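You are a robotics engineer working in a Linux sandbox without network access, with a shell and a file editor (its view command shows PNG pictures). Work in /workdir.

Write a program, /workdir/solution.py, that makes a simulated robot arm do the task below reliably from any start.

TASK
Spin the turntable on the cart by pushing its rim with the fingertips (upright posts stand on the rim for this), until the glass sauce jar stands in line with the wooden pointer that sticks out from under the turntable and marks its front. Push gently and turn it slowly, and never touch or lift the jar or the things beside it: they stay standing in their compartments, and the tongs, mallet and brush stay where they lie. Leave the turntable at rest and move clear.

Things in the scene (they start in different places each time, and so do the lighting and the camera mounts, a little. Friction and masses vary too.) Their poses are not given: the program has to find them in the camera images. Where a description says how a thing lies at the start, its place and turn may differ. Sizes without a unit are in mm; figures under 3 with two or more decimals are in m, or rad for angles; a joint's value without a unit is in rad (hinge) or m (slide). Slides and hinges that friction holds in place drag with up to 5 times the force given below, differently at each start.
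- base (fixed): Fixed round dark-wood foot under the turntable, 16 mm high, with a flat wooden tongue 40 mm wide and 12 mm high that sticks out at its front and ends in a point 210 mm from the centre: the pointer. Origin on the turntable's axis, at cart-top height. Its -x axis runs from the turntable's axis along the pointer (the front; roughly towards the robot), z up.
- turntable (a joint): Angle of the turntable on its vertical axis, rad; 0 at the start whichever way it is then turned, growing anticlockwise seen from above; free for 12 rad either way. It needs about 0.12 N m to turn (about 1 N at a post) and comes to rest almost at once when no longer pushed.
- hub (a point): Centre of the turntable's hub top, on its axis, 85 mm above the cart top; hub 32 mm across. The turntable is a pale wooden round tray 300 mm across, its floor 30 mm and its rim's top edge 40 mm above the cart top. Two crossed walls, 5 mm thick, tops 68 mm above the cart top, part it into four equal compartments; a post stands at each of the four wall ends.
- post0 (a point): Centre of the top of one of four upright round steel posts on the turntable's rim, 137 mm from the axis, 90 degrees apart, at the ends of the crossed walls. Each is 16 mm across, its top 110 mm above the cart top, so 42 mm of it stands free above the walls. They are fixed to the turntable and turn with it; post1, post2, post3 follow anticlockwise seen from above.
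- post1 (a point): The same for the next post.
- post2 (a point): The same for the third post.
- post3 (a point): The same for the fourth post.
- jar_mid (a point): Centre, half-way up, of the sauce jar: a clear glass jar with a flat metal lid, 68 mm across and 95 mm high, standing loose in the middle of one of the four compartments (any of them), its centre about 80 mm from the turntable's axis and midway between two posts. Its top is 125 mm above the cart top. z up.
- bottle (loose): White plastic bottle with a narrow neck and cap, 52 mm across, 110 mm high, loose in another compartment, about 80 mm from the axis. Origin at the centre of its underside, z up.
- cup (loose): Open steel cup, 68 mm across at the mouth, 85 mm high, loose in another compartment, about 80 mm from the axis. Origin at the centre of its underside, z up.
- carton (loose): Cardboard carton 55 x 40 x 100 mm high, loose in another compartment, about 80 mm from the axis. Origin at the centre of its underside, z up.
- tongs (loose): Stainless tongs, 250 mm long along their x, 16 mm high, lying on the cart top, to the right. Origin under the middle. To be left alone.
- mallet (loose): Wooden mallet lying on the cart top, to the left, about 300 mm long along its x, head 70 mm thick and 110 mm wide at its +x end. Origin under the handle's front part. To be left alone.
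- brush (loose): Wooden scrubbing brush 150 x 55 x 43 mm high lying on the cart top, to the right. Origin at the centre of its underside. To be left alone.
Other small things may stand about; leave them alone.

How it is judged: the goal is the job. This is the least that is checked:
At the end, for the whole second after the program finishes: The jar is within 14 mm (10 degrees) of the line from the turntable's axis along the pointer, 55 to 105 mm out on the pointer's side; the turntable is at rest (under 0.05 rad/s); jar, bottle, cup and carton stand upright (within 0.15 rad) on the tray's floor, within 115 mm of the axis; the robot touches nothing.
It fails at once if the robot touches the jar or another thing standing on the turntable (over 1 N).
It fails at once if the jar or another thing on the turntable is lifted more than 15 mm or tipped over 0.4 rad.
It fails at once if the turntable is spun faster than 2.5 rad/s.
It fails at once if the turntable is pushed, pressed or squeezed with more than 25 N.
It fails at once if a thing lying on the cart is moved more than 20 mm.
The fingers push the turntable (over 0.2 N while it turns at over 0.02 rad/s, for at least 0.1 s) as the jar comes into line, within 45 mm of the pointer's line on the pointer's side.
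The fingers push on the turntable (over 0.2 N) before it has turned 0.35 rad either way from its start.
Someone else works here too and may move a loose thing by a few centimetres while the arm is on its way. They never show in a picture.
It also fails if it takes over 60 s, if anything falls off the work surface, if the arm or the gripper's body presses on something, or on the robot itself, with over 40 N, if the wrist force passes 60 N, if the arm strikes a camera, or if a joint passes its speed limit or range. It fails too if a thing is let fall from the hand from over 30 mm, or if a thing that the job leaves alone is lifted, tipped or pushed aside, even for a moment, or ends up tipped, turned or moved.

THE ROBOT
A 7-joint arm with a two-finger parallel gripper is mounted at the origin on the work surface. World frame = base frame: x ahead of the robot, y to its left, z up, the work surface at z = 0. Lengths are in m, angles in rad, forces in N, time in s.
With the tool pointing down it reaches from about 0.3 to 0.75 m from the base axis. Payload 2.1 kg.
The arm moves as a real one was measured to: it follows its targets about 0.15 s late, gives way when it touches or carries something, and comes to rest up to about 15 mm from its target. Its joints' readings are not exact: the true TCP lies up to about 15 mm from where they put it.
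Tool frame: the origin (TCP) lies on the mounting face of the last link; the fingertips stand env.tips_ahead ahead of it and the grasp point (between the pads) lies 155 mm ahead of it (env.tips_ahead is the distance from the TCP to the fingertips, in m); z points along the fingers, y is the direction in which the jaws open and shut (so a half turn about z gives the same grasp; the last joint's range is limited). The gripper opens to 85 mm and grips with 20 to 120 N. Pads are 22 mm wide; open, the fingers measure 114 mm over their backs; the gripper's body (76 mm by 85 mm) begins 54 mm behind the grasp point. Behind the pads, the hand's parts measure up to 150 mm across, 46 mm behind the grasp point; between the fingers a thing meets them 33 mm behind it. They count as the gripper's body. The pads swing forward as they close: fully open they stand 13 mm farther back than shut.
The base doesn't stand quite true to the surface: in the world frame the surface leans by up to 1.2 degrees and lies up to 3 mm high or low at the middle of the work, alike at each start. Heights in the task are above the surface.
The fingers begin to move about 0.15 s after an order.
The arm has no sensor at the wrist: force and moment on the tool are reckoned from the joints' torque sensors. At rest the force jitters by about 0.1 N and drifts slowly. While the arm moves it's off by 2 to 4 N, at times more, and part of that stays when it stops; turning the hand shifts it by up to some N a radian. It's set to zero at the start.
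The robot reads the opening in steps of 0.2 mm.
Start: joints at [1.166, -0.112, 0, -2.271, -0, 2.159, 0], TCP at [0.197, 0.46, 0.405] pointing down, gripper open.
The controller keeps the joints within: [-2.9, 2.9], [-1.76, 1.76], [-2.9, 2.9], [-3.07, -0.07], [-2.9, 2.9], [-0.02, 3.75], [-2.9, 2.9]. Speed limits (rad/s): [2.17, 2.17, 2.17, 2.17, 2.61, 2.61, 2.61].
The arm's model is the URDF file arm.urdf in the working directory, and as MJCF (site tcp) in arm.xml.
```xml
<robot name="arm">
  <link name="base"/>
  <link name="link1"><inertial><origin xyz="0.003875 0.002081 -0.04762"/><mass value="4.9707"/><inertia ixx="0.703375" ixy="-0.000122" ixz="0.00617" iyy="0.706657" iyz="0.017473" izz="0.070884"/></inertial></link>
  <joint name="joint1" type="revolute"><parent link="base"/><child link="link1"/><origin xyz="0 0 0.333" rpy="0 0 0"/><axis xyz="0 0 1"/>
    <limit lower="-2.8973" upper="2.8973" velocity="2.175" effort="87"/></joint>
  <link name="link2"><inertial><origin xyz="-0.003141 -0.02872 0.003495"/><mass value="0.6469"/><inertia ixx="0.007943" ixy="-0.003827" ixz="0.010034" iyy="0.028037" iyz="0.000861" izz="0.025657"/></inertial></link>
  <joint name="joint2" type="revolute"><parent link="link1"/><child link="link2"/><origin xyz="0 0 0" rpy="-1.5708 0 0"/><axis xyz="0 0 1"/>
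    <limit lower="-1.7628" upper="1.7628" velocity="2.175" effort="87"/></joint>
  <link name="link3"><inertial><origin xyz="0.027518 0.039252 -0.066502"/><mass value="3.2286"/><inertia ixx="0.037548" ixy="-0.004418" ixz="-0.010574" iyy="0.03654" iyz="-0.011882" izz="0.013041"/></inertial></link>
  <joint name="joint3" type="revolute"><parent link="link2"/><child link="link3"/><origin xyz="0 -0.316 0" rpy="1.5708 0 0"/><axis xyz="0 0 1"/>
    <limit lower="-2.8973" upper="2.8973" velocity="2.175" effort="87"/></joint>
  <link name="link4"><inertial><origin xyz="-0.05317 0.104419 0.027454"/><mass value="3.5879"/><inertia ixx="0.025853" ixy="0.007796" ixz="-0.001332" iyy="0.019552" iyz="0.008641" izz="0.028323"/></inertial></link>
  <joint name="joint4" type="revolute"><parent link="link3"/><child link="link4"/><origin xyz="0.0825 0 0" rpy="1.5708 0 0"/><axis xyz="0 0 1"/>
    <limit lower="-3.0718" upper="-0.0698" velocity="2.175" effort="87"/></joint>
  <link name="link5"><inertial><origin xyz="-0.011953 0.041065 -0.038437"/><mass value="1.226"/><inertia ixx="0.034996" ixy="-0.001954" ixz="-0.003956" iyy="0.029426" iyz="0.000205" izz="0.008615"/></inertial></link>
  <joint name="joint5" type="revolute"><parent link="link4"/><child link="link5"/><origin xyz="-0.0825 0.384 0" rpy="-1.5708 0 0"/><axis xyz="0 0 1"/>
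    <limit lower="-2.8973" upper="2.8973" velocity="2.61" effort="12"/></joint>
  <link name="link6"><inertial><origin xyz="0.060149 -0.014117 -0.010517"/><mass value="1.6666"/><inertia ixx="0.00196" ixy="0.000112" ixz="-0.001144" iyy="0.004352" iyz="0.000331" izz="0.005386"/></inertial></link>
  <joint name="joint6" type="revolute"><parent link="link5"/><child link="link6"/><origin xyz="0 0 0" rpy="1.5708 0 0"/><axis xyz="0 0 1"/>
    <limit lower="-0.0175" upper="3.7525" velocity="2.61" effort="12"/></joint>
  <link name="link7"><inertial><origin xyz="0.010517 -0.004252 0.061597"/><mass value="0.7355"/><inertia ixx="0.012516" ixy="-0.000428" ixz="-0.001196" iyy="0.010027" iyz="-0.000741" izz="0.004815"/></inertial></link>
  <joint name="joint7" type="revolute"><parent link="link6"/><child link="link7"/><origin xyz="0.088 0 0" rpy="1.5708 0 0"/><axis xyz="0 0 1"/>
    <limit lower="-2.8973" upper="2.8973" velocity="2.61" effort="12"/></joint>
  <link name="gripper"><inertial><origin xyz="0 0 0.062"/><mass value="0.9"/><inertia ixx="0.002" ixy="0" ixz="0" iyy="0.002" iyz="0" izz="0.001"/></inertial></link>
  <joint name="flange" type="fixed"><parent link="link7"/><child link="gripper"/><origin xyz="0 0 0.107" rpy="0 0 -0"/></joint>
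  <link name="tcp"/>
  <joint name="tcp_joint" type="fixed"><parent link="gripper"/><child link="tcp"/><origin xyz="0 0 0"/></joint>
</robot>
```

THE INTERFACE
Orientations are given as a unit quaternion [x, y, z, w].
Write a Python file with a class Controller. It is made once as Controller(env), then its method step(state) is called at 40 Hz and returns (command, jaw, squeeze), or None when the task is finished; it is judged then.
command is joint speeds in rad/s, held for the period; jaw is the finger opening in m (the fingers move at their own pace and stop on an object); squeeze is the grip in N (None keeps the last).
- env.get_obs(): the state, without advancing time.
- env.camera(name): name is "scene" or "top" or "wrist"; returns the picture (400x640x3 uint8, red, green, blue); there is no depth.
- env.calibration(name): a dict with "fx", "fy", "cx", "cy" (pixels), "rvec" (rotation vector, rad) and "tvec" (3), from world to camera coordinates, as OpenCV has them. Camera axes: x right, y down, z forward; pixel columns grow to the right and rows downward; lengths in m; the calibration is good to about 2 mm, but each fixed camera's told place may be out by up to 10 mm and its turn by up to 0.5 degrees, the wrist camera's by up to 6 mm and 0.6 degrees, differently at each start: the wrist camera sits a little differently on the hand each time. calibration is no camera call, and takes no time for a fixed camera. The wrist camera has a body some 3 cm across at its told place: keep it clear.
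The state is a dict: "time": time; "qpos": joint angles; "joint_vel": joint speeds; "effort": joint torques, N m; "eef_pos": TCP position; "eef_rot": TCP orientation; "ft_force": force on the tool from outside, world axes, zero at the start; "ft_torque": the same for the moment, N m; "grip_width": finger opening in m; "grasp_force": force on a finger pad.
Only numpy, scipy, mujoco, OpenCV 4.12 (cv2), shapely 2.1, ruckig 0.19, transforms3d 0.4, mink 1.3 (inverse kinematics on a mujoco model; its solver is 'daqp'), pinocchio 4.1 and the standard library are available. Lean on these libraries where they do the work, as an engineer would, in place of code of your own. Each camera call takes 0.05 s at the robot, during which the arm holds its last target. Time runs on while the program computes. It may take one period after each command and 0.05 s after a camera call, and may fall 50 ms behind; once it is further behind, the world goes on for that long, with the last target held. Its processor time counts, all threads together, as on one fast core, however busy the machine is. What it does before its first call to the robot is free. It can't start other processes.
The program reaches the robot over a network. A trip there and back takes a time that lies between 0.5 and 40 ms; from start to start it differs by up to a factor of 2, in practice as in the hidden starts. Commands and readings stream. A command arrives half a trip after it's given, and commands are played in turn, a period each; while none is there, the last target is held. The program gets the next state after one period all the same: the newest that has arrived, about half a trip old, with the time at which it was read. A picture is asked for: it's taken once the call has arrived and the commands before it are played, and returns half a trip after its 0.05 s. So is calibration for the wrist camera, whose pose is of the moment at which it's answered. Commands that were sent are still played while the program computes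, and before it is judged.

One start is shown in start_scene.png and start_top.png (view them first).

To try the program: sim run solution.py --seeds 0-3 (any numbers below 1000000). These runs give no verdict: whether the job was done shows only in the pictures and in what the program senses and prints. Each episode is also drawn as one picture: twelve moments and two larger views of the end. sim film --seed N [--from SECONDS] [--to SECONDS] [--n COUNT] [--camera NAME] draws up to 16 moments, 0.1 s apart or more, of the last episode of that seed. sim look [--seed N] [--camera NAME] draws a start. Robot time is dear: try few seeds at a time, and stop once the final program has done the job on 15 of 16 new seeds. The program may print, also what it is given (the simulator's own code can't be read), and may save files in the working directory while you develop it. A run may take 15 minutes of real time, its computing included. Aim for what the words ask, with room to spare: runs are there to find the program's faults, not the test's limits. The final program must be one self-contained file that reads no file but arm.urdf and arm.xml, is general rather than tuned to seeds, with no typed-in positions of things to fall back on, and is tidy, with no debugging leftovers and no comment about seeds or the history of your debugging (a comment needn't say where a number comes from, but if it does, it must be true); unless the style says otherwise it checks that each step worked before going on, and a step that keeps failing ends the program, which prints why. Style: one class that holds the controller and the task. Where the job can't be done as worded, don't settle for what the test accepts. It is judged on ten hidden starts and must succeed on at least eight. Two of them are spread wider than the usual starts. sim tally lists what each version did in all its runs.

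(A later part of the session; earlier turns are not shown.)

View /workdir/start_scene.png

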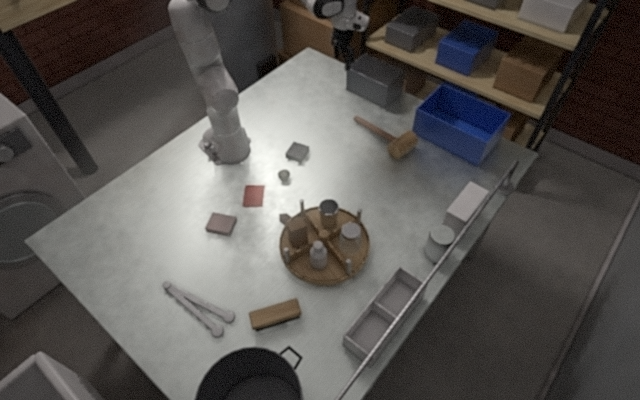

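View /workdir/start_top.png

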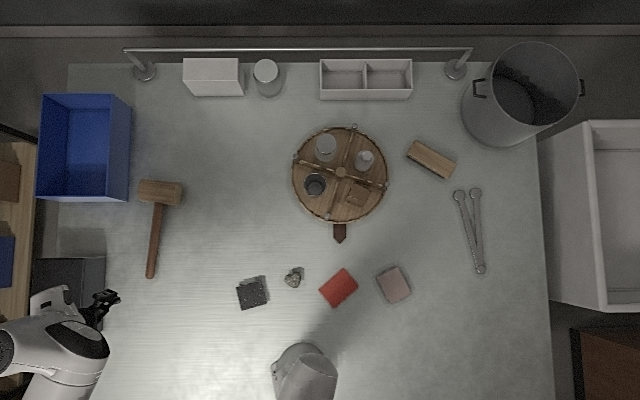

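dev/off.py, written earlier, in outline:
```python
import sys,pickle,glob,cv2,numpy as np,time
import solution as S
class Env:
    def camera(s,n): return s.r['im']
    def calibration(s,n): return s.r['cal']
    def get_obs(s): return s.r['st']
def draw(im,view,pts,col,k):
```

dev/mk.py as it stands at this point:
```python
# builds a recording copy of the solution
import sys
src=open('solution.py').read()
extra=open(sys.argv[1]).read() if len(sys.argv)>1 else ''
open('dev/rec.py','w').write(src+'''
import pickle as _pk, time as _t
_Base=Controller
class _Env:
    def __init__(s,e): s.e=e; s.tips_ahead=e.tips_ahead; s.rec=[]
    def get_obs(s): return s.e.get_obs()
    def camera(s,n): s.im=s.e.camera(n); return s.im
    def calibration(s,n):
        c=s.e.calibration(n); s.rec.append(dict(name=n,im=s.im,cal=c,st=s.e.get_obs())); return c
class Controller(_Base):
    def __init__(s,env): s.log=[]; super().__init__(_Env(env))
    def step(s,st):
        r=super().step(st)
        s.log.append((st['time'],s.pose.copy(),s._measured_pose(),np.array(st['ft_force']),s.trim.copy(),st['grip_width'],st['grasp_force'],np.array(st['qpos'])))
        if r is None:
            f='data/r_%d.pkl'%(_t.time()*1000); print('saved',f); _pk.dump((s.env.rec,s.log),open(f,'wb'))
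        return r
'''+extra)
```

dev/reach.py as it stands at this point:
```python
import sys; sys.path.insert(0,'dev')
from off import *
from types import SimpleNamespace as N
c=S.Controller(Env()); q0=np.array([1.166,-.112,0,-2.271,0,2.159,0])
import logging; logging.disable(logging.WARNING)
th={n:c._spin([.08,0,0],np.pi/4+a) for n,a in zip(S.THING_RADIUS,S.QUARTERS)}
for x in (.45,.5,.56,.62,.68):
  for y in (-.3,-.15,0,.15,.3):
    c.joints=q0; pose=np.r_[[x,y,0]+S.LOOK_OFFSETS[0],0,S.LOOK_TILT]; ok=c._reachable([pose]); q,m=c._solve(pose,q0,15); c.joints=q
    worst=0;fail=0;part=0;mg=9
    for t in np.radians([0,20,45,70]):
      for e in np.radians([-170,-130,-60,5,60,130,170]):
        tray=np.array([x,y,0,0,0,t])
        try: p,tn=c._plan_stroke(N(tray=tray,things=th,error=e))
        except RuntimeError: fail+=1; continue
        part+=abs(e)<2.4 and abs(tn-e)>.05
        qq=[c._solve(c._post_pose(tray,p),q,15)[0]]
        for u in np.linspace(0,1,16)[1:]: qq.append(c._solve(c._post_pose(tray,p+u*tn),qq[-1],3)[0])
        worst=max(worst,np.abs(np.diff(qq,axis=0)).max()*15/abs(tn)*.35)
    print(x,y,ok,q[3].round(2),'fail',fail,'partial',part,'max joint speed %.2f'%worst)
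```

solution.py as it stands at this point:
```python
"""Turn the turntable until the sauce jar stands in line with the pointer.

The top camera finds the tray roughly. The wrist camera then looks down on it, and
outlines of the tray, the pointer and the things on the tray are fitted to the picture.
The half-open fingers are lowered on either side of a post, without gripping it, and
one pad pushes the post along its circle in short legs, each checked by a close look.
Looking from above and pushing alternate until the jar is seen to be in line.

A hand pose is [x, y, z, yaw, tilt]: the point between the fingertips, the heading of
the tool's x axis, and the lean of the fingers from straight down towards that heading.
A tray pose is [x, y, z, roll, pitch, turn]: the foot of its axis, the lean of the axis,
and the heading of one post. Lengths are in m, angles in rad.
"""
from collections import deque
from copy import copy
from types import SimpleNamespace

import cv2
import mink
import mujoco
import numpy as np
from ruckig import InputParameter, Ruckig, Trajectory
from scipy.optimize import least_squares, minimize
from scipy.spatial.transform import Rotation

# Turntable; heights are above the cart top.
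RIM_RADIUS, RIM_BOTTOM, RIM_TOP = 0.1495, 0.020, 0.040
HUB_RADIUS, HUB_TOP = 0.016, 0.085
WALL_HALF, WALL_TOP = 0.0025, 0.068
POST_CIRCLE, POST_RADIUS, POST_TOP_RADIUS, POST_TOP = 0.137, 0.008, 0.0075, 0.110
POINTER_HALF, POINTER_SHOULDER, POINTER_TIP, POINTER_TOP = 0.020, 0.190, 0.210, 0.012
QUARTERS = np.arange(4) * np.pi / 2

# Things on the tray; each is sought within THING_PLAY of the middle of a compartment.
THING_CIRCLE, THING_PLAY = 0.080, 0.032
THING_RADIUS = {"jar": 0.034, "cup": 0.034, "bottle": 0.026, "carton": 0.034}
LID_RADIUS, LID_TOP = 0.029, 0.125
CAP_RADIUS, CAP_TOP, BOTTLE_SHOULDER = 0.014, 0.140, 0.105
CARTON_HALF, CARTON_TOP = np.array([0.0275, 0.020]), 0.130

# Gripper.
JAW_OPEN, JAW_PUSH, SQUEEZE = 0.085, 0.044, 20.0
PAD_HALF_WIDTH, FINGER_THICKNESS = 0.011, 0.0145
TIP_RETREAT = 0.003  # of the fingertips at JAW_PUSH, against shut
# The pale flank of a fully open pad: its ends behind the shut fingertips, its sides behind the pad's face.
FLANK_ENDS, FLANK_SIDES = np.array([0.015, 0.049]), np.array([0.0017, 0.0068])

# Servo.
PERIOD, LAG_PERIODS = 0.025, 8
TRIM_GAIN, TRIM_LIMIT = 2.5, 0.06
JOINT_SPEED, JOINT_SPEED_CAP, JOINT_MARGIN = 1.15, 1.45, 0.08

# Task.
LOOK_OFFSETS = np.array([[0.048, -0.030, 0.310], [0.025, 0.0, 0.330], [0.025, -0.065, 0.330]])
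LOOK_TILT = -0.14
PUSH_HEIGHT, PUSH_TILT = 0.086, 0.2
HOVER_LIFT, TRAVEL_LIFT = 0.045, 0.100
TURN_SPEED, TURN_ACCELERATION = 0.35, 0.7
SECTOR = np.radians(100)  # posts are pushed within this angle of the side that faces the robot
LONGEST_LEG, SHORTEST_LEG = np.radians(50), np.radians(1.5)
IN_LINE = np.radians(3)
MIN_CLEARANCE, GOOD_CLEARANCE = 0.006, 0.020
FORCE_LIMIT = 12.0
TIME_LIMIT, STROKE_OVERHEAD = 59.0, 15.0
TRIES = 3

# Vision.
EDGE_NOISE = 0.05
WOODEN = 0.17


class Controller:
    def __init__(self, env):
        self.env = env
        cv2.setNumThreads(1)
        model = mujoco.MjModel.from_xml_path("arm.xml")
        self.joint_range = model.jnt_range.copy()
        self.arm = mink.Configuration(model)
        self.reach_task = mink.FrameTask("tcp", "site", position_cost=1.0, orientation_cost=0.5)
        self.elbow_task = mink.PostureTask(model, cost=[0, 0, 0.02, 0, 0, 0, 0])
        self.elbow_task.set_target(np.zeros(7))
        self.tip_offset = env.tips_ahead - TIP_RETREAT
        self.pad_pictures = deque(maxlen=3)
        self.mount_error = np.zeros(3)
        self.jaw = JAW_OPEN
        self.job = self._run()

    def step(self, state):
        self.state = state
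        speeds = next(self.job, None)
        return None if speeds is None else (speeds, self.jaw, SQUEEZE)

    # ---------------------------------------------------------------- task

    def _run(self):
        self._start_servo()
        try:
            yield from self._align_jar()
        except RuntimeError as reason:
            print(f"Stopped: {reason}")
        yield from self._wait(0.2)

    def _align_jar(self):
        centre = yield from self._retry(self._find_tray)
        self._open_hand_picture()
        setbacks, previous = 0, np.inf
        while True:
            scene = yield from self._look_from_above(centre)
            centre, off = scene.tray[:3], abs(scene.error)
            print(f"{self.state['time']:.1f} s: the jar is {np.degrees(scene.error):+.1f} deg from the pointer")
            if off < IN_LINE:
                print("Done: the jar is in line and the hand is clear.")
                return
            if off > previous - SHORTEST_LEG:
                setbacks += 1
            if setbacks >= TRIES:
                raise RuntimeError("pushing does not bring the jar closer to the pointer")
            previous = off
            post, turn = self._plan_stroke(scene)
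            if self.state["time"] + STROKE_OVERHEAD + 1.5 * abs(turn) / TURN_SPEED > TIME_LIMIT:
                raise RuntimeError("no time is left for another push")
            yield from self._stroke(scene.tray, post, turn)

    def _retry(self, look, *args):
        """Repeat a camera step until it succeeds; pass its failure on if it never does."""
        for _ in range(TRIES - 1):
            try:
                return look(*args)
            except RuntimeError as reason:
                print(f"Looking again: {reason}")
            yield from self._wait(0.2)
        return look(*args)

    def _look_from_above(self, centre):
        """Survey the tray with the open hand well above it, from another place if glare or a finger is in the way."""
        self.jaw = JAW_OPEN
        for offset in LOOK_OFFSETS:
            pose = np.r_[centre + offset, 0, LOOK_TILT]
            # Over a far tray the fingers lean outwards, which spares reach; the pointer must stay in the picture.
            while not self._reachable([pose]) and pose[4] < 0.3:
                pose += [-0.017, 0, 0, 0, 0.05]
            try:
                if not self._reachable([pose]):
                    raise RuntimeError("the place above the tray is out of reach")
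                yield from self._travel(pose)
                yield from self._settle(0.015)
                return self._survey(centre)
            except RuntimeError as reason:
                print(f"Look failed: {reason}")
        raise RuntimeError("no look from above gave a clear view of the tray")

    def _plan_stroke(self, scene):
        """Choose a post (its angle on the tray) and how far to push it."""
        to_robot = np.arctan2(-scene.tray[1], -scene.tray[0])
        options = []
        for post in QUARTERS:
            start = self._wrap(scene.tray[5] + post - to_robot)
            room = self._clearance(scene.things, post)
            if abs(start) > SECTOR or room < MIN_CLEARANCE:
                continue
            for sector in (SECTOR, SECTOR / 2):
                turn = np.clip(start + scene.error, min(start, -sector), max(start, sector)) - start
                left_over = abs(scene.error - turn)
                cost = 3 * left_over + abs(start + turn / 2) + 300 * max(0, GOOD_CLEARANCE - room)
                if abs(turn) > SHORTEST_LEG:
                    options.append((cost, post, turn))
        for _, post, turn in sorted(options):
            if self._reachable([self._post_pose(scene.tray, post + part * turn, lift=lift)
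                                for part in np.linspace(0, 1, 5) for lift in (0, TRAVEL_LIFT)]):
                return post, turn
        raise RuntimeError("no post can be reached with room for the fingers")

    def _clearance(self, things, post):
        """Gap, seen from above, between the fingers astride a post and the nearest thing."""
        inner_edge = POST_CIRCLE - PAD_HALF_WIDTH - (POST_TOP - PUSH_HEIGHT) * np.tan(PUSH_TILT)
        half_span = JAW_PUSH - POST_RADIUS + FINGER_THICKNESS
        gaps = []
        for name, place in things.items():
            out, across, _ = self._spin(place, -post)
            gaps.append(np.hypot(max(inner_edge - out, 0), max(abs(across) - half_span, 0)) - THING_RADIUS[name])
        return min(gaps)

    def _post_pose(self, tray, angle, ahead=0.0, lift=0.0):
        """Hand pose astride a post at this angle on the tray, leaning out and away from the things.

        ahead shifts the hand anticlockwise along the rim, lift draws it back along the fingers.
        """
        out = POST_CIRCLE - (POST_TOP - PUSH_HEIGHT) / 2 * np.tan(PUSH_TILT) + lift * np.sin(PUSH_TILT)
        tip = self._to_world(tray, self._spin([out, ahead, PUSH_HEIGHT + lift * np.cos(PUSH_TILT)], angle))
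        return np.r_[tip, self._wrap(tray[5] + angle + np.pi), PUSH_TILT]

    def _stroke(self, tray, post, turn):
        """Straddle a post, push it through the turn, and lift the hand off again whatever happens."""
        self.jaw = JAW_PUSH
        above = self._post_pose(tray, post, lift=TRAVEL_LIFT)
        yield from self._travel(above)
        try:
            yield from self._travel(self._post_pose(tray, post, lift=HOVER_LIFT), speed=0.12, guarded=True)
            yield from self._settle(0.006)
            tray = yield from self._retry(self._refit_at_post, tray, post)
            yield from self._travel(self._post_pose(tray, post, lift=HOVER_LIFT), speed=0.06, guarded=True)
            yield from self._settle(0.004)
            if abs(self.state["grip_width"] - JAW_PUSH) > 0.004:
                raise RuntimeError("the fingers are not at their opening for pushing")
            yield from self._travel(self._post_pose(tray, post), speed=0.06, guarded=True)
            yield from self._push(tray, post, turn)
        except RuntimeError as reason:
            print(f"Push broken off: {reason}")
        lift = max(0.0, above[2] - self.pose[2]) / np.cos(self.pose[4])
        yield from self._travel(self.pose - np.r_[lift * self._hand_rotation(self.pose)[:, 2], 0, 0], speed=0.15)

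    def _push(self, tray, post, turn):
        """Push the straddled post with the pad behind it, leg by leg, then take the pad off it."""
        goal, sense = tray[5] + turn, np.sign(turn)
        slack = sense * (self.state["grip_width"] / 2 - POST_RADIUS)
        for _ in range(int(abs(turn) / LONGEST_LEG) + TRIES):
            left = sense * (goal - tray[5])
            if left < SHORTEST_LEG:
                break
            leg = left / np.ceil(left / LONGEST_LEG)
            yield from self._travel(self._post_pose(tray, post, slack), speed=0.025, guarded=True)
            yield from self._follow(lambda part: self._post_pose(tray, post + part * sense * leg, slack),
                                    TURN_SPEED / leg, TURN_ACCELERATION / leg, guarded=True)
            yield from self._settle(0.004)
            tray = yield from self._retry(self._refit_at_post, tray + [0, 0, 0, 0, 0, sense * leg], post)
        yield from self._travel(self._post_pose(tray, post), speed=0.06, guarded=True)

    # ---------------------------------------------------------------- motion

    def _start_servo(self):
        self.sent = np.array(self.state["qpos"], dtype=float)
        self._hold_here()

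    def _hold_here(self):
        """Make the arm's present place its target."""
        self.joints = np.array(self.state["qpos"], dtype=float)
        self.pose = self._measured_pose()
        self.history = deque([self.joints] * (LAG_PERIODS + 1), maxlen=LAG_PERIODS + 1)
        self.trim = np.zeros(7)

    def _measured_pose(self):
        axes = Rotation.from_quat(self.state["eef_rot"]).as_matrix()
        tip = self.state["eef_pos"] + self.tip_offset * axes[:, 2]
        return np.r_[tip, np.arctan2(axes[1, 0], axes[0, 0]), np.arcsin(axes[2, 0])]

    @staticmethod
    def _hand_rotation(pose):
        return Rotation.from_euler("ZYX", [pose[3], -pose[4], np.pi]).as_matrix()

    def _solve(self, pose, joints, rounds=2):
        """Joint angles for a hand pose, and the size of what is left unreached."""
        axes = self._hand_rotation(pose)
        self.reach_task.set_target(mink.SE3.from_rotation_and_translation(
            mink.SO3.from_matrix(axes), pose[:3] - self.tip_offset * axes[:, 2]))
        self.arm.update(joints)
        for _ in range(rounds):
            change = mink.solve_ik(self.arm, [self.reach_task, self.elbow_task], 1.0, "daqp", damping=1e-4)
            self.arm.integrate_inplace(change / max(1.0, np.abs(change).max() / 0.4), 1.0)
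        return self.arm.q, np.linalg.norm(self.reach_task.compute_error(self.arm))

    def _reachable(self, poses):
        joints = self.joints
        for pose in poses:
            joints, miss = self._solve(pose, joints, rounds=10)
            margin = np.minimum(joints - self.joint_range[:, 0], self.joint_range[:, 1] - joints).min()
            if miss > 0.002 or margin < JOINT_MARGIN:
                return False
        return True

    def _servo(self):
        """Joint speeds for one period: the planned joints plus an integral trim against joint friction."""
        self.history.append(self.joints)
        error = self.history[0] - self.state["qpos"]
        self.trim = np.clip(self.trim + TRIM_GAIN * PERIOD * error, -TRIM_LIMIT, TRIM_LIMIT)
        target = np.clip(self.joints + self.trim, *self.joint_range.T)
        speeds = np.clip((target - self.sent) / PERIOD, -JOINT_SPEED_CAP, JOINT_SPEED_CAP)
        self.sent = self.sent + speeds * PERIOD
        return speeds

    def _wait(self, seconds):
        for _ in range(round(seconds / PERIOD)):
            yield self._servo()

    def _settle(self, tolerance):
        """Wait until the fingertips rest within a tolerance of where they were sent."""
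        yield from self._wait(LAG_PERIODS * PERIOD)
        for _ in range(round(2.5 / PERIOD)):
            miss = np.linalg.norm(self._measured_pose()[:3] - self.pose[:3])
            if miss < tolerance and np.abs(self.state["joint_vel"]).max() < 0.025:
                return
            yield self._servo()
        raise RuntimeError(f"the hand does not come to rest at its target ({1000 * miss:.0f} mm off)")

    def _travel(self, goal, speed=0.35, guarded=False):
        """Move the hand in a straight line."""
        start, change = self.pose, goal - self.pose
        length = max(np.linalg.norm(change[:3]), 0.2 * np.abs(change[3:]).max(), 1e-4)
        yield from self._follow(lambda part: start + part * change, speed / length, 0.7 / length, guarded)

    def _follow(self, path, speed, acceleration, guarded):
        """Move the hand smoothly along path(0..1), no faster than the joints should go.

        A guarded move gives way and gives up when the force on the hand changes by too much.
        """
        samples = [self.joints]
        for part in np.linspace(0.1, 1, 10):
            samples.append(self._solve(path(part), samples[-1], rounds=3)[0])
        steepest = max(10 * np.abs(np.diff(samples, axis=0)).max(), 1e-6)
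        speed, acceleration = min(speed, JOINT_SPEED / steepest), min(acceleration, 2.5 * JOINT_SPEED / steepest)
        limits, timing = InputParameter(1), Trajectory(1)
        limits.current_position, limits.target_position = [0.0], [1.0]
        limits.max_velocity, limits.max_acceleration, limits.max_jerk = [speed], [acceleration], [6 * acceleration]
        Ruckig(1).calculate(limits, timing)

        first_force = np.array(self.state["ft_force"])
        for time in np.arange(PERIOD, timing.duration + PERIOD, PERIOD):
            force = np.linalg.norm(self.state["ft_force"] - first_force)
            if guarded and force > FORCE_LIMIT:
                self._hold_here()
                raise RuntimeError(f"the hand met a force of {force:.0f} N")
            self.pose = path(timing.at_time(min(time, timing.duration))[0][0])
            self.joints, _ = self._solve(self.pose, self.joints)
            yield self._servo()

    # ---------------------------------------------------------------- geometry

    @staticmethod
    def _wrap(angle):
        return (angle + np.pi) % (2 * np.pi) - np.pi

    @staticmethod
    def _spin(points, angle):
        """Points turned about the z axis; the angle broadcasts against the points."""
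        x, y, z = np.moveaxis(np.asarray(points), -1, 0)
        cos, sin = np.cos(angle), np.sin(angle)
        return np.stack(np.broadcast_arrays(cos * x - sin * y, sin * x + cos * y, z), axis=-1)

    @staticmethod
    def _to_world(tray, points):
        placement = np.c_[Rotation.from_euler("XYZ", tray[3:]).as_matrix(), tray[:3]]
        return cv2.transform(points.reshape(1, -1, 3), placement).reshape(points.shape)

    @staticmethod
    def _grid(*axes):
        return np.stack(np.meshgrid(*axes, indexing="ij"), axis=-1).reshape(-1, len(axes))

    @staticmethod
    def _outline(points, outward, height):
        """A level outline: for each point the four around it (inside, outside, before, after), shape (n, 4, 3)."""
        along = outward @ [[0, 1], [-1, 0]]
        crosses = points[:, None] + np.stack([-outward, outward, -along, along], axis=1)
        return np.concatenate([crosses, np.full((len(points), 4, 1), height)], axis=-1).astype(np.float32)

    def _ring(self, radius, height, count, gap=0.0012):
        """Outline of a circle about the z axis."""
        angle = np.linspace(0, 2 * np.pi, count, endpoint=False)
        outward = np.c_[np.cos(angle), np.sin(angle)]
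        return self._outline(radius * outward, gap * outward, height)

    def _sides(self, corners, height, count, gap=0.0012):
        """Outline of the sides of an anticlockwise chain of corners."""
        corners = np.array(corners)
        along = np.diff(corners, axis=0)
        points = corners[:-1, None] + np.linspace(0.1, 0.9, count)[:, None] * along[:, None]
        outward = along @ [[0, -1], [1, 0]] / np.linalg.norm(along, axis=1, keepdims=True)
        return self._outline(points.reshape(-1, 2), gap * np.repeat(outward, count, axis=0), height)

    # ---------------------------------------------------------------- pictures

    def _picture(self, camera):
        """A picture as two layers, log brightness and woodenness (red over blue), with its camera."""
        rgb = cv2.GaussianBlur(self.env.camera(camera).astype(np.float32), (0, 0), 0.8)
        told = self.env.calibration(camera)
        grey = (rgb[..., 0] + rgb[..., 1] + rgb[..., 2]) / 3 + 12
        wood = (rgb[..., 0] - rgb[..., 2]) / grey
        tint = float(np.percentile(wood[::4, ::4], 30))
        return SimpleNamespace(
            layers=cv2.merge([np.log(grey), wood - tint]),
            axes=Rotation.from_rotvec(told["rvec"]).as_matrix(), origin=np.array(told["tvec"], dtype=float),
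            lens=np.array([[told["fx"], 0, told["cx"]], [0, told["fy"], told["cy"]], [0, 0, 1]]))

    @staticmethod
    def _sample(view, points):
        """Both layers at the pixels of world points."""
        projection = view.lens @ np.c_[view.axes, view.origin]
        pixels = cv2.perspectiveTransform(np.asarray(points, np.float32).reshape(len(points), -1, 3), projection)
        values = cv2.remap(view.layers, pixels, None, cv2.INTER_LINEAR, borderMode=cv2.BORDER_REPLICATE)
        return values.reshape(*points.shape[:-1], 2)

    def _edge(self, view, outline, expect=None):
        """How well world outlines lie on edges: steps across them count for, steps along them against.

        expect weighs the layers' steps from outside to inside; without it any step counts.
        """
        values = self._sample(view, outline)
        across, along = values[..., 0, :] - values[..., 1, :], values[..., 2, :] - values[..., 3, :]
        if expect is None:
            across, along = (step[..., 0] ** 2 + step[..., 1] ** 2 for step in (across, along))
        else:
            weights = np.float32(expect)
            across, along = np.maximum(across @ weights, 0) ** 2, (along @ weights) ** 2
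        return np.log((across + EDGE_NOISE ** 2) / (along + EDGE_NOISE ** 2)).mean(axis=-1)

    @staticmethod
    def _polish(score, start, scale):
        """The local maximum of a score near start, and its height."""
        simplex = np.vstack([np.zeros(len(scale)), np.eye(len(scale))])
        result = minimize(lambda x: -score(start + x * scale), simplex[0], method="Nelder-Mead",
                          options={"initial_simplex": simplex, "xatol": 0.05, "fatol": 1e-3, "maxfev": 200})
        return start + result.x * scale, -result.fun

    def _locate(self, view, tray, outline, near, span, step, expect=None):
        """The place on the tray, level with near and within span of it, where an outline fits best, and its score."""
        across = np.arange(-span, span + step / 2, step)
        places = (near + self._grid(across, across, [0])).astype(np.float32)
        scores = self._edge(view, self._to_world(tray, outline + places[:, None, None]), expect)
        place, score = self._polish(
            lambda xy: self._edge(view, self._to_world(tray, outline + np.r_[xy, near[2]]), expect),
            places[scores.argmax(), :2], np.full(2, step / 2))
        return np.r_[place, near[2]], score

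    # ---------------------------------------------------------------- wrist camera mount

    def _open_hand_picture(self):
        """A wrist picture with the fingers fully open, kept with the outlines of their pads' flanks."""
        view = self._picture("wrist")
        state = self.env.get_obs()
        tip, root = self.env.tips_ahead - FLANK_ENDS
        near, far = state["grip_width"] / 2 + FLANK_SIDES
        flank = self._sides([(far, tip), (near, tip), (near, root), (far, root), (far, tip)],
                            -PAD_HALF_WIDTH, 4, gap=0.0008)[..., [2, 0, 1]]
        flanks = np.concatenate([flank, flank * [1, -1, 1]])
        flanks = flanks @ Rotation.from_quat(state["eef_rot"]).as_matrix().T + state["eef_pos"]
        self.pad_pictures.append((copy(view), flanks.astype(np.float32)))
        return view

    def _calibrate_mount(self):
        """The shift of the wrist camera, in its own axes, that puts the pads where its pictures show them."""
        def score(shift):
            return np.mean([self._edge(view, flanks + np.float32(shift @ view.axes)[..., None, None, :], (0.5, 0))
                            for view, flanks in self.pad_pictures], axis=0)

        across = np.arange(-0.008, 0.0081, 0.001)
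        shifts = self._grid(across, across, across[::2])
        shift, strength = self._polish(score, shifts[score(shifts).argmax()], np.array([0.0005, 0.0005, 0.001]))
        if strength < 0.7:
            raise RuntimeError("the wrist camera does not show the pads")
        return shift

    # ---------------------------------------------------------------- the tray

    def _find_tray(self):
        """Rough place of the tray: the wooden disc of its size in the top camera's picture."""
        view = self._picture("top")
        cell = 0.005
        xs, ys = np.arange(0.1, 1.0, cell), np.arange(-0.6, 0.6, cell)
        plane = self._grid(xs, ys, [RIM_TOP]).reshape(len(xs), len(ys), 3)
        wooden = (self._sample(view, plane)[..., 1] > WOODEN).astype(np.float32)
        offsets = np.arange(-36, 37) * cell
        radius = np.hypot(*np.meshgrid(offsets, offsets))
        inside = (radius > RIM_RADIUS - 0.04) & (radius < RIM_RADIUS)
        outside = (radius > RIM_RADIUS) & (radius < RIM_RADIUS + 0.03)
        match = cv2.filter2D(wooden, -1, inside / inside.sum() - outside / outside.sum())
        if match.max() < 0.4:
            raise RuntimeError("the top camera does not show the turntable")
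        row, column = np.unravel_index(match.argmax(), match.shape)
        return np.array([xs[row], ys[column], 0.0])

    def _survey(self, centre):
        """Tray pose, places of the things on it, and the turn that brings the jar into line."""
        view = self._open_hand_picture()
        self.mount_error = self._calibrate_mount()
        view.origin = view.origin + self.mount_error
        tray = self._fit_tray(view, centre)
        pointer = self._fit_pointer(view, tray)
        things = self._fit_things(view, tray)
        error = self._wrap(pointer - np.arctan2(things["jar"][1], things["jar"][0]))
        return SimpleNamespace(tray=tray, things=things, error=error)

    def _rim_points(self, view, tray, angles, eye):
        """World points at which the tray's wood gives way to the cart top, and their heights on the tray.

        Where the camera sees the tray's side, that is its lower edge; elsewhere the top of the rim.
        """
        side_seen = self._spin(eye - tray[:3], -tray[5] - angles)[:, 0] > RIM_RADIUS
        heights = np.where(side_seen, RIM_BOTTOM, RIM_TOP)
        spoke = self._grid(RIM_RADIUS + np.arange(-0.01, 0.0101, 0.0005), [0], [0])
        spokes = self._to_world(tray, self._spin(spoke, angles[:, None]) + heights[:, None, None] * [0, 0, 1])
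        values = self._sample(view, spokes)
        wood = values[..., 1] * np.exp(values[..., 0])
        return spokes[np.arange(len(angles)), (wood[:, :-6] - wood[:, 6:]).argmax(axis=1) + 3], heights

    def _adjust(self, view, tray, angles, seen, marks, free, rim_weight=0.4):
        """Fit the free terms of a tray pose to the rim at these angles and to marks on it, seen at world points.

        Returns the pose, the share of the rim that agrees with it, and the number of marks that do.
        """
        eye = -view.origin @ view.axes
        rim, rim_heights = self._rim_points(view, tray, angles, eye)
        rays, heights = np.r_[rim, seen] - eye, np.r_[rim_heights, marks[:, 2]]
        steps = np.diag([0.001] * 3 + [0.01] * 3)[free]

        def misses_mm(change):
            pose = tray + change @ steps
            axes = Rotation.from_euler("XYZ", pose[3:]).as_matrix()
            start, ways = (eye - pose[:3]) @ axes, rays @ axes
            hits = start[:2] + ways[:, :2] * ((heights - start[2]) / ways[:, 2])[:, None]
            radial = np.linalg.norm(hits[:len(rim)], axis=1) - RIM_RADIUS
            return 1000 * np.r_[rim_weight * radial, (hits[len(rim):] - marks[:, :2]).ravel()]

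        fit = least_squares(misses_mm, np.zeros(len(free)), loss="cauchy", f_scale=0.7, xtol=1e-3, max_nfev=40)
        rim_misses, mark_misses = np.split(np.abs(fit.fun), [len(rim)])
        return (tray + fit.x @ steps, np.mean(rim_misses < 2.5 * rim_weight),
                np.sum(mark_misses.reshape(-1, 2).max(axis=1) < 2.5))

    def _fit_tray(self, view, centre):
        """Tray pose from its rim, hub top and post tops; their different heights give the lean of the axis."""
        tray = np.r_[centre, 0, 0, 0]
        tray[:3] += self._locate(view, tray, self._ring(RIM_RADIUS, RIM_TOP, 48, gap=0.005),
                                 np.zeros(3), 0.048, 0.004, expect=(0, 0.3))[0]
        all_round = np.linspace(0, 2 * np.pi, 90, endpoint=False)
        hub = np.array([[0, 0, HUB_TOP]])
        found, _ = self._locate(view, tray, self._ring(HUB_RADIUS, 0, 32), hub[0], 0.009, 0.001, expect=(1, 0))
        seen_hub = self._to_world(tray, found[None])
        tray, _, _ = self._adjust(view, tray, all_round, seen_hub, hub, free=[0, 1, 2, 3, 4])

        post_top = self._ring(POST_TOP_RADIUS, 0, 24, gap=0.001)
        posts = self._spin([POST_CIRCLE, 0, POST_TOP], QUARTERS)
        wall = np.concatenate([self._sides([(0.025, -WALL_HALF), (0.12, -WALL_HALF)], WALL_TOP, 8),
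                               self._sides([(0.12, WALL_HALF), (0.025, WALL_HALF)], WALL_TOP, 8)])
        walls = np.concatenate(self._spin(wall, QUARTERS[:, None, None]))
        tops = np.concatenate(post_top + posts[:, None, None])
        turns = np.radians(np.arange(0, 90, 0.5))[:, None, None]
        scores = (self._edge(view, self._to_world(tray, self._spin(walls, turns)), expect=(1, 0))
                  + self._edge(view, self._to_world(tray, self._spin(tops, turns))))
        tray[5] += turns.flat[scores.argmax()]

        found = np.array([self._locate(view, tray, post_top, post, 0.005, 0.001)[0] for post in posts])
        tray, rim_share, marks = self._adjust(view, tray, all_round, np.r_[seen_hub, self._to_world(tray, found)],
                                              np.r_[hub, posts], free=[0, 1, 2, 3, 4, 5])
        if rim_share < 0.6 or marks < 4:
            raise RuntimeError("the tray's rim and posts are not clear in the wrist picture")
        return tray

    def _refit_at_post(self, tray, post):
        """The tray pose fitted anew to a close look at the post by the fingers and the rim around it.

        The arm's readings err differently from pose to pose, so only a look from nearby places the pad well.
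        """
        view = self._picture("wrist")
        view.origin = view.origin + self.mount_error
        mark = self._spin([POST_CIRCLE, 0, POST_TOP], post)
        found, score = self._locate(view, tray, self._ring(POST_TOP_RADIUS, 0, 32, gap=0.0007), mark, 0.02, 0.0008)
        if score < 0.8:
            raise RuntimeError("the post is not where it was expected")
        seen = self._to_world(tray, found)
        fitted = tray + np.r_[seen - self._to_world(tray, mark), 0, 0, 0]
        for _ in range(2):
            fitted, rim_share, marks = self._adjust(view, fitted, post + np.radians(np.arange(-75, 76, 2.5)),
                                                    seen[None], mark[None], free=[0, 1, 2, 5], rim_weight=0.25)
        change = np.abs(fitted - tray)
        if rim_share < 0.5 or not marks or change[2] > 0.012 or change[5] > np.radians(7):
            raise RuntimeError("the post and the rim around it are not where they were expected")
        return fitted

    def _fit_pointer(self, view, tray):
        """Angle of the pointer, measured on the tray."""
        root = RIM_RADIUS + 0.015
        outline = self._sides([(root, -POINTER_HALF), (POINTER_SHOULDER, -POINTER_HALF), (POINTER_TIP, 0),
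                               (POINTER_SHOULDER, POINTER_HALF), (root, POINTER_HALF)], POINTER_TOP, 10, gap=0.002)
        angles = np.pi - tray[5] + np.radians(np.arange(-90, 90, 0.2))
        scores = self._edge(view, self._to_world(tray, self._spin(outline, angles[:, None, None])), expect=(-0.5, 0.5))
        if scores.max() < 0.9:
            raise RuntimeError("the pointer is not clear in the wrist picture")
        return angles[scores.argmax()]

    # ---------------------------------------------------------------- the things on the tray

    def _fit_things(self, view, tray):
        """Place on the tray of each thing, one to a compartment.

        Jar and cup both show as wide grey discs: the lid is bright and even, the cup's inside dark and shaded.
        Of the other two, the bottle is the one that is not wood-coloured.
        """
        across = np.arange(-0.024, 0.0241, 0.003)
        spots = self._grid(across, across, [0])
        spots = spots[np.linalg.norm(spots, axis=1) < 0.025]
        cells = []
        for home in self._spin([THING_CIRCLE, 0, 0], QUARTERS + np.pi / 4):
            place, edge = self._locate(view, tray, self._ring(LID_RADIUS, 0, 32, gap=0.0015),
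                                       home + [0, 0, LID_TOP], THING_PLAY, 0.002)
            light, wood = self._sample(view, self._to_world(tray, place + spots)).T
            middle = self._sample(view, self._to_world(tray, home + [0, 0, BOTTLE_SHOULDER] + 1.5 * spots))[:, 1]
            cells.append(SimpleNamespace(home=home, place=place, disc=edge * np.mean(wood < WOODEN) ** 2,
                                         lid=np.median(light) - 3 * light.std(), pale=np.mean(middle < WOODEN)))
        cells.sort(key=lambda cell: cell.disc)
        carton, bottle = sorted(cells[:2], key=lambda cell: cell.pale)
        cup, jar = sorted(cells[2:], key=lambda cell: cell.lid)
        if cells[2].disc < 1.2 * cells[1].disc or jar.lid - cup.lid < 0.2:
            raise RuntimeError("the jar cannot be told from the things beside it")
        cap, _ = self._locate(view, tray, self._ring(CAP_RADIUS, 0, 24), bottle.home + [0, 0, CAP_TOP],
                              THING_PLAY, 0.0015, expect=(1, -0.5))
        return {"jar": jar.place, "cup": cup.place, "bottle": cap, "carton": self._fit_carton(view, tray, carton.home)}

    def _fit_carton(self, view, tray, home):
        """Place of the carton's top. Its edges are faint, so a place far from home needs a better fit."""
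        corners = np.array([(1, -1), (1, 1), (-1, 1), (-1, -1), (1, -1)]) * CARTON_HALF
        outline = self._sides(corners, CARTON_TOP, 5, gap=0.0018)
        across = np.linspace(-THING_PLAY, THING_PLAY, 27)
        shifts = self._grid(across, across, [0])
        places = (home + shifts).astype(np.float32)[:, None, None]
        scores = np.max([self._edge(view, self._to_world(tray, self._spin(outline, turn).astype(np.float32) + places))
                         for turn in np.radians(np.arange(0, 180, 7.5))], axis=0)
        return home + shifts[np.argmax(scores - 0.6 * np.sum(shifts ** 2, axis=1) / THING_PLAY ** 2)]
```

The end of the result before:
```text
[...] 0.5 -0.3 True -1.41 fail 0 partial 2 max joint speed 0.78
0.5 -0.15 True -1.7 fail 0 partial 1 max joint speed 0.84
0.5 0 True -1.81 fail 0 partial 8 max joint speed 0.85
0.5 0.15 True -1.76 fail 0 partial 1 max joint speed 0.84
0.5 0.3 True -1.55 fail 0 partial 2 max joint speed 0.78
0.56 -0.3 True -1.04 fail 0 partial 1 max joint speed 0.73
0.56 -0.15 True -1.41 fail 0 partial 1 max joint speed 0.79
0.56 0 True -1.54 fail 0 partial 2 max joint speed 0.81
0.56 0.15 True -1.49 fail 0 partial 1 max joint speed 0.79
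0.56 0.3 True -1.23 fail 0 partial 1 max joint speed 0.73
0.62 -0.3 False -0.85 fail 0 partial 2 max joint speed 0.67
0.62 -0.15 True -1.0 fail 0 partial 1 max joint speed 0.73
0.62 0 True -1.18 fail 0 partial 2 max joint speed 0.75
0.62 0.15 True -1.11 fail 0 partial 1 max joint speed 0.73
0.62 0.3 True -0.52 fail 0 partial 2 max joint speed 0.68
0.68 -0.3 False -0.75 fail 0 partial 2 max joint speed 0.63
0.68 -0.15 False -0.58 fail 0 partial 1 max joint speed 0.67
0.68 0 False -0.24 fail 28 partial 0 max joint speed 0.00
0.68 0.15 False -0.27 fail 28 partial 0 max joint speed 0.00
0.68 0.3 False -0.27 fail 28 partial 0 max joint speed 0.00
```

```bash
cd /workdir; cat > /tmp/t.py <<'E'
import sys; sys.path.insert(0,'dev')
from off import *
import logging; logging.disable(logging.WARNING)
c=S.Controller(Env()); q0=np.array([0,0,0,-1.8,0,1.8,0])
for tilt in (.2,.1,0):
  S.PUSH_TILT=tilt
  for x in (.45,.48,.5,.55):
    for a in (0,.5):
      q,m=c._solve(c._post_pose(np.array([x,0,0,0,0,np.pi]),a),q0,30); print(tilt,x,a,q.round(2),round(m,4))
E
python /tmp/t.py
```

```text
0.2 0.45 0 [ 0.47 -0.48 -0.76 -3.07 -0.89  2.78  0.58] 0.0075
0.2 0.45 0.5 [-0.2  -0.34 -0.   -3.03  0.41  2.82 -1.08] 0.0
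0.2 0.48 0 [-0.   -0.34 -0.   -3.06 -0.    2.93  0.  ] 0.0
0.2 0.48 0.5 [-0.18 -0.25 -0.   -2.94  0.41  2.82 -1.06] 0.0
0.2 0.5 0 [-0.   -0.27 -0.   -3.   -0.    2.93  0.  ] 0.0
0.2 0.5 0.5 [-0.17 -0.19 -0.   -2.88  0.41  2.82 -1.05] 0.0
0.2 0.55 0 [-0.   -0.13 -0.   -2.85 -0.    2.92  0.  ] 0.0
0.2 0.55 0.5 [-0.15 -0.06 -0.   -2.73  0.38  2.81 -1.  ] 0.0
0.1 0.45 0 [-0.   -0.41 -0.   -3.07 -0.    2.76  0.  ] 0.0012
0.1 0.45 0.5 [-0.21 -0.32 -0.   -2.98  0.16  2.73 -0.86] 0.0
0.1 0.48 0 [-0.   -0.31 -0.   -2.98 -0.    2.78  0.  ] 0.0
0.1 0.48 0.5 [-0.19 -0.23 -0.   -2.89  0.16  2.74 -0.84] 0.0
0.1 0.5 0 [-0.   -0.25  0.   -2.92 -0.    2.78  0.  ] 0.0
0.1 0.5 0.5 [-0.18 -0.17 -0.   -2.83  0.16  2.73 -0.83] 0.0
0.1 0.55 0 [-0.   -0.11 -0.   -2.77 -0.    2.76  0.  ] 0.0
0.1 0.55 0.5 [-0.16 -0.04 -0.   -2.68  0.15  2.71 -0.79] 0.0
0 0.45 0 [-0.   -0.36 -0.   -2.99 -0.    2.63  0.  ] 0.0
0 0.45 0.5 [-0.2  -0.29 -0.   -2.92 -0.    2.64 -0.7 ] 0.0
0 0.48 0 [-0.   -0.26 -0.   -2.9  -0.    2.64  0.  ] 0.0
0 0.48 0.5 [-0.18 -0.2  -0.   -2.83 -0.    2.63 -0.68] 0.0
0 0.5 0 [-0.   -0.2  -0.   -2.84 -0.    2.64  0.  ] 0.0
0 0.5 0.5 [-0.17 -0.14 -0.   -2.77 -0.    2.63 -0.67] 0.0
0 0.55 0 [-0.   -0.07  0.   -2.68 -0.    2.61  0.  ] 0.0
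0 0.55 0.5 [-0.15 -0.01 -0.   -2.61 -0.    2.6  -0.65] 0.0
```

```bash
cd /workdir; python - <<'E'
s=open('solution.py').read()
s=s.replace("JOINT_SPEED, JOINT_SPEED_CAP, JOINT_MARGIN = 1.15, 1.45, 0.08","JOINT_SPEED, JOINT_SPEED_CAP = 1.15, 1.45\nJOINT_MARGIN, STRAIGHTEST_ELBOW = 0.07, -0.85")
s=s.replace("if miss > 0.002 or margin < JOINT_MARGIN:","if miss > 0.002 or margin < JOINT_MARGIN or joints[3] > STRAIGHTEST_ELBOW:")
s=s.replace("PUSH_HEIGHT, PUSH_TILT = 0.086, 0.2\n","PUSH_HEIGHT, PUSH_TILT = 0.086, 0.2\nTILT_FADE = (0.45, 0.55)  # over these distances of the tray the lean builds up; nearer, the elbow has no room for it\n")
s=s.replace('''        out = POST_CIRCLE - (POST_TOP - PUSH_HEIGHT) / 2 * np.tan(PUSH_TILT) + lift * np.sin(PUSH_TILT)
        tip = self._to_world(tray, self._spin([out, ahead, PUSH_HEIGHT + lift * np.cos(PUSH_TILT)], angle))
        return np.r_[tip, self._wrap(tray[5] + angle + np.pi), PUSH_TILT]''','''        tilt = np.interp(np.hypot(*tray[:2]), TILT_FADE, (0, PUSH_TILT))
        out = POST_CIRCLE - (POST_TOP - PUSH_HEIGHT) / 2 * np.tan(tilt) + lift * np.sin(tilt)
        tip = self._to_world(tray, self._spin([out, ahead, PUSH_HEIGHT + lift * np.cos(tilt)], angle))
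        return np.r_[tip, self._wrap(tray[5] + angle + np.pi), tilt]''')
s=s.replace("pose += [-0.017,","pose += [-0.02,")
open('solution.py','w').write(s)
s=open('dev/reach.py').read()
s=s.replace("ok=c._reachable([pose]);","\n    while not c._reachable([pose]) and pose[4]<.3: pose+=[-.02,0,0,0,.05]\n    ok=(c._reachable([pose]),pose[4].round(2));").replace("LOOK_TILT]; \n","LOOK_TILT]\n")
open('dev/reach.py','w').write(s)
E
python dev/reach.py
cat > dev/x_dbg.py <<'E'
    def _survey(s,c):
        r=super()._survey(c)
        print('  tray',r.tray.round(3),'mount',(s.mount_error*1000).round(1),{n:(abs(p[:2])*1000).round().tolist() for n,p in r.things.items()}); return r
    def _refit_at_post(s,t,p):
        s.env.rec[-1]['x']=1
        r=super()._refit_at_post(t,p); m=s._spin([POST_CIRCLE,0,POST_TOP],p); d=s._spin(s._to_world(r,m)-s._to_world(t,m),-t[5]-p)
        print('  %.1f refit post out/along/up'%s.state['time'],(d*1000).round(1),'turn %.1f'%np.degrees(r[5]-t[5])); return r
    def _plan_stroke(s,sc):
        p,t=super()._plan_stroke(sc); print('  stroke from %.0f by %.0f clearance %.0f'%(np.degrees(s._wrap(sc.tray[5]+p-np.pi)),np.degrees(t),1000*s._clearance(sc.things,p))); return p,t
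E
mv data/r_* data/old; python dev/mk.py dev/x_dbg.py; sim run dev/rec.py --seeds 8-11 | grep -v -e saved -e printed
```

```text
0.45 -0.3 (True, np.float64(-0.14)) -1.63 fail 0 partial 2 max joint speed 0.77
0.45 -0.15 (True, np.float64(-0.14)) -1.89 fail 0 partial 2 max joint speed 0.55
0.45 0 (True, np.float64(-0.14)) -1.99 fail 0 partial 2 max joint speed 0.50
0.45 0.15 (True, np.float64(-0.14)) -1.95 fail 0 partial 2 max joint speed 0.55
0.45 0.3 (True, np.float64(-0.14)) -1.75 fail 0 partial 2 max joint speed 0.77
0.5 -0.3 (True, np.float64(-0.14)) -1.41 fail 0 partial 2 max joint speed 0.78
0.5 -0.15 (True, np.float64(-0.14)) -1.7 fail 0 partial 1 max joint speed 0.68
0.5 0 (True, np.float64(-0.14)) -1.81 fail 0 partial 2 max joint speed 0.61
0.5 0.15 (True, np.float64(-0.14)) -1.76 fail 0 partial 1 max joint speed 0.68
0.5 0.3 (True, np.float64(-0.14)) -1.55 fail 0 partial 2 max joint speed 0.78
0.56 -0.3 (True, np.float64(-0.14)) -1.04 fail 0 partial 1 max joint speed 0.73
0.56 -0.15 (True, np.float64(-0.14)) -1.41 fail 0 partial 1 max joint speed 0.79
0.56 0 (True, np.float64(-0.14)) -1.54 fail 0 partial 2 max joint speed 0.81
0.56 0.15 (True, np.float64(-0.14)) -1.49 fail 0 partial 1 max joint speed 0.79
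0.56 0.3 (True, np.float64(-0.14)) -1.23 fail 0 partial 1 max joint speed 0.73
0.62 -0.3 (True, np.float64(-0.04)) -1.12 fail 0 partial 2 max joint speed 0.67
0.62 -0.15 (True, np.float64(-0.14)) -1.0 fail 0 partial 1 max joint speed 0.73
0.62 0 (True, np.float64(-0.14)) -1.18 fail 0 partial 2 max joint speed 0.75
0.62 0.15 (True, np.float64(-0.14)) -1.11 fail 0 partial 1 max joint speed 0.73
0.62 0.3 (True, np.float64(-0.09)) -1.06 fail 0 partial 2 max joint speed 0.68
0.68 -0.3 (True, np.float64(0.01)) -0.91 fail 0 partial 3 max joint speed 0.63
0.68 -0.15 (True, np.float64(-0.04)) -1.1 fail 0 partial 1 max joint speed 0.67
0.68 0 (True, np.float64(-0.09)) -0.97 fail 0 partial 2 max joint speed 0.68
0.68 0.15 (True, np.float64(-0.09)) -0.87 fail 0 partial 1 max joint speed 0.67
0.68 0.3 (True, np.float64(0.01)) -1.14 fail 0 partial 3 max joint speed 0.63
seed 8: ran (26.06 s, 0.43 s of it while the program computed)
  peaks (forces smoothed over 0.04 s; joint_speed as a share of its limit): {'wrist_N': 4.05, 'joint_speed': 0.44}
      tray [ 0.572  0.122 -0.    -0.019 -0.017  0.105] mount [-1.1  1.2 -1.7] {'jar': [60.0, 60.0], 'cup': [58.0, 52.0], 'bottle': [54.0, 57.0], 'carton': [59.0, 54.0]}
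    3.0 s: the jar is -130.1 deg from the pointer
      stroke from 96 by -130 clearance 28
      7.6 refit post out/along/up [-3.3 -6.1 -0.7] turn 0.8
      13.0 refit post out/along/up [-7.7 -0.1  1.6] turn 0.7
      16.6 refit post out/along/up [-4.2  1.8  2.1] turn 2.3
      20.4 refit post out/along/up [-3.2  1.3  0.9] turn 1.1
      tray [ 0.572  0.122 -0.001 -0.023 -0.026  0.991] mount [-1.2  1.2 -1.8] {'jar': [61.0, 58.0], 'cup': [57.0, 55.0], 'bottle': [55.0, 58.0], 'carton': [54.0, 47.0]}
    24.4 s: the jar is -2.6 deg from the pointer
    Done: the jar is in line and the hand is clear.
seed 9: ran (39.61 s, 0.72 s of it while the program computed)
  peaks (forces smoothed over 0.04 s; joint_speed as a share of its limit): {'wrist_N': 2.11, 'joint_speed': 0.55}
      tray [ 0.594 -0.019  0.003 -0.032 -0.011  0.463] mount [ 3.5  0.1 -2.5] {'jar': [55.0, 54.0], 'cup': [51.0, 53.0], 'bottle': [61.0, 59.0], 'carton': [59.0, 54.0]}
    3.7 s: the jar is -151.0 deg from the pointer
      stroke from 27 by -128 clearance 28
      7.4 refit post out/along/up [-4.6 -9.  -0.3] turn 0.4
      13.1 refit post out/along/up [-3.3 -0.4  1.2] turn 2.3
      16.9 refit post out/along/up [-4.4 -0.3  1.3] turn 0.2
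      20.4 refit post out/along/up [-5.9 -0.2  0.8] turn 0.7
      tray [ 0.593 -0.019  0.003 -0.033 -0.013  1.368] mount [ 3.5  0.1 -2.6] {'jar': [55.0, 54.0], 'cup': [53.0, 56.0], 'bottle': [61.0, 60.0], 'carton': [59.0, 57.0]}
    25.3 s: the jar is -22.4 deg from the pointer
      stroke from -12 by -22 clearance 31
      29.0 refit post out/along/up [ -1.4 -13.    1.5] turn 1.2
      33.4 refit post out/along/up [-1.6  0.8  1. ] turn 0.8
      tray [ 0.593 -0.019  0.003 -0.038 -0.013  0.994] mount [ 3.4  0.1 -2.7] {'jar': [55.0, 55.0], 'cup': [54.0, 56.0], 'bottle': [61.0, 60.0], 'carton': [59.0, 57.0]}
    37.9 s: the jar is -1.2 deg from the pointer
    Done: the jar is in line and the hand is clear.
seed 10: ran (29.76 s, 0.52 s of it while the program computed)
  peaks (forces smoothed over 0.04 s; joint_speed as a share of its limit): {'wrist_N': 4.01, 'joint_speed': 0.45}
      tray [ 0.573 -0.07   0.003 -0.038 -0.016  0.041] mount [-2.2  1.9  3.4] {'jar': [55.0, 53.0], 'cup': [60.0, 57.0], 'bottle': [61.0, 55.0], 'carton': [57.0, 57.0]}
    3.5 s: the jar is -149.0 deg from the pointer
      stroke from 92 by -149 clearance 34
      7.9 refit post out/along/up [-5.9 -5.9 -3.5] turn -0.4
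      13.8 refit post out/along/up [-6.4 -0.1  2.8] turn 1.3
      16.8 refit post out/along/up [-3.9  2.2  3.3] turn 2.0
    Looking again: the post and the rim around it are not where they were expected
      20.5 refit post out/along/up [-2.6 -0.2  0.8] turn 0.8
      23.6 refit post out/along/up [-2.9  0.8  1.1] turn 0.5
      tray [ 0.572 -0.07   0.003 -0.038 -0.016  0.576] mount [-2.3  2.   3.4] {'jar': [55.0, 54.0], 'cup': [61.0, 60.0], 'bottle': [60.0, 55.0], 'carton': [57.0, 57.0]}
    28.1 s: the jar is +1.4 deg from the pointer
    Done: the jar is in line and the hand is clear.
seed 11: ran (19.44 s, 0.48 s of it while the program computed)
  peaks (forces smoothed over 0.04 s; joint_speed as a share of its limit): {'wrist_N': 6.17, 'joint_speed': 0.5}
      tray [ 5.470e-01  2.600e-02  1.000e-03 -1.300e-02 -2.200e-02  1.064e+00] mount [2.6 3.6 1.5] {'jar': [56.0, 56.0], 'cup': [56.0, 57.0], 'bottle': [57.0, 57.0], 'carton': [59.0, 61.0]}
    3.0 s: the jar is +58.3 deg from the pointer
      stroke from -29 by 58 clearance 31
      6.3 refit post out/along/up [  2.9 -11.    2. ] turn 0.8
      11.2 refit post out/along/up [ 4.2 -0.6  0.7] turn -0.1
      13.9 refit post out/along/up [ 4.1 -0.5  0.1] turn -0.7
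      tray [ 0.547  0.026  0.001 -0.014 -0.025  0.499] mount [2.5 3.5 1.5] {'jar': [56.0, 55.0], 'cup': [57.0, 56.0], 'bottle': [56.0, 57.0], 'carton': [61.0, 59.0]}
    17.7 s: the jar is +0.7 deg from the pointer
    Done: the jar is in line and the hand is clear.
seed 8 drawn, picture: /workdir/pics/film_19_8.png
seed 9 drawn, picture: /workdir/pics/film_19_9.png
seed 10 drawn, picture: /workdir/pics/film_19_10.png
seed 11 drawn, picture: /workdir/pics/film_19_11.png
4 run
```

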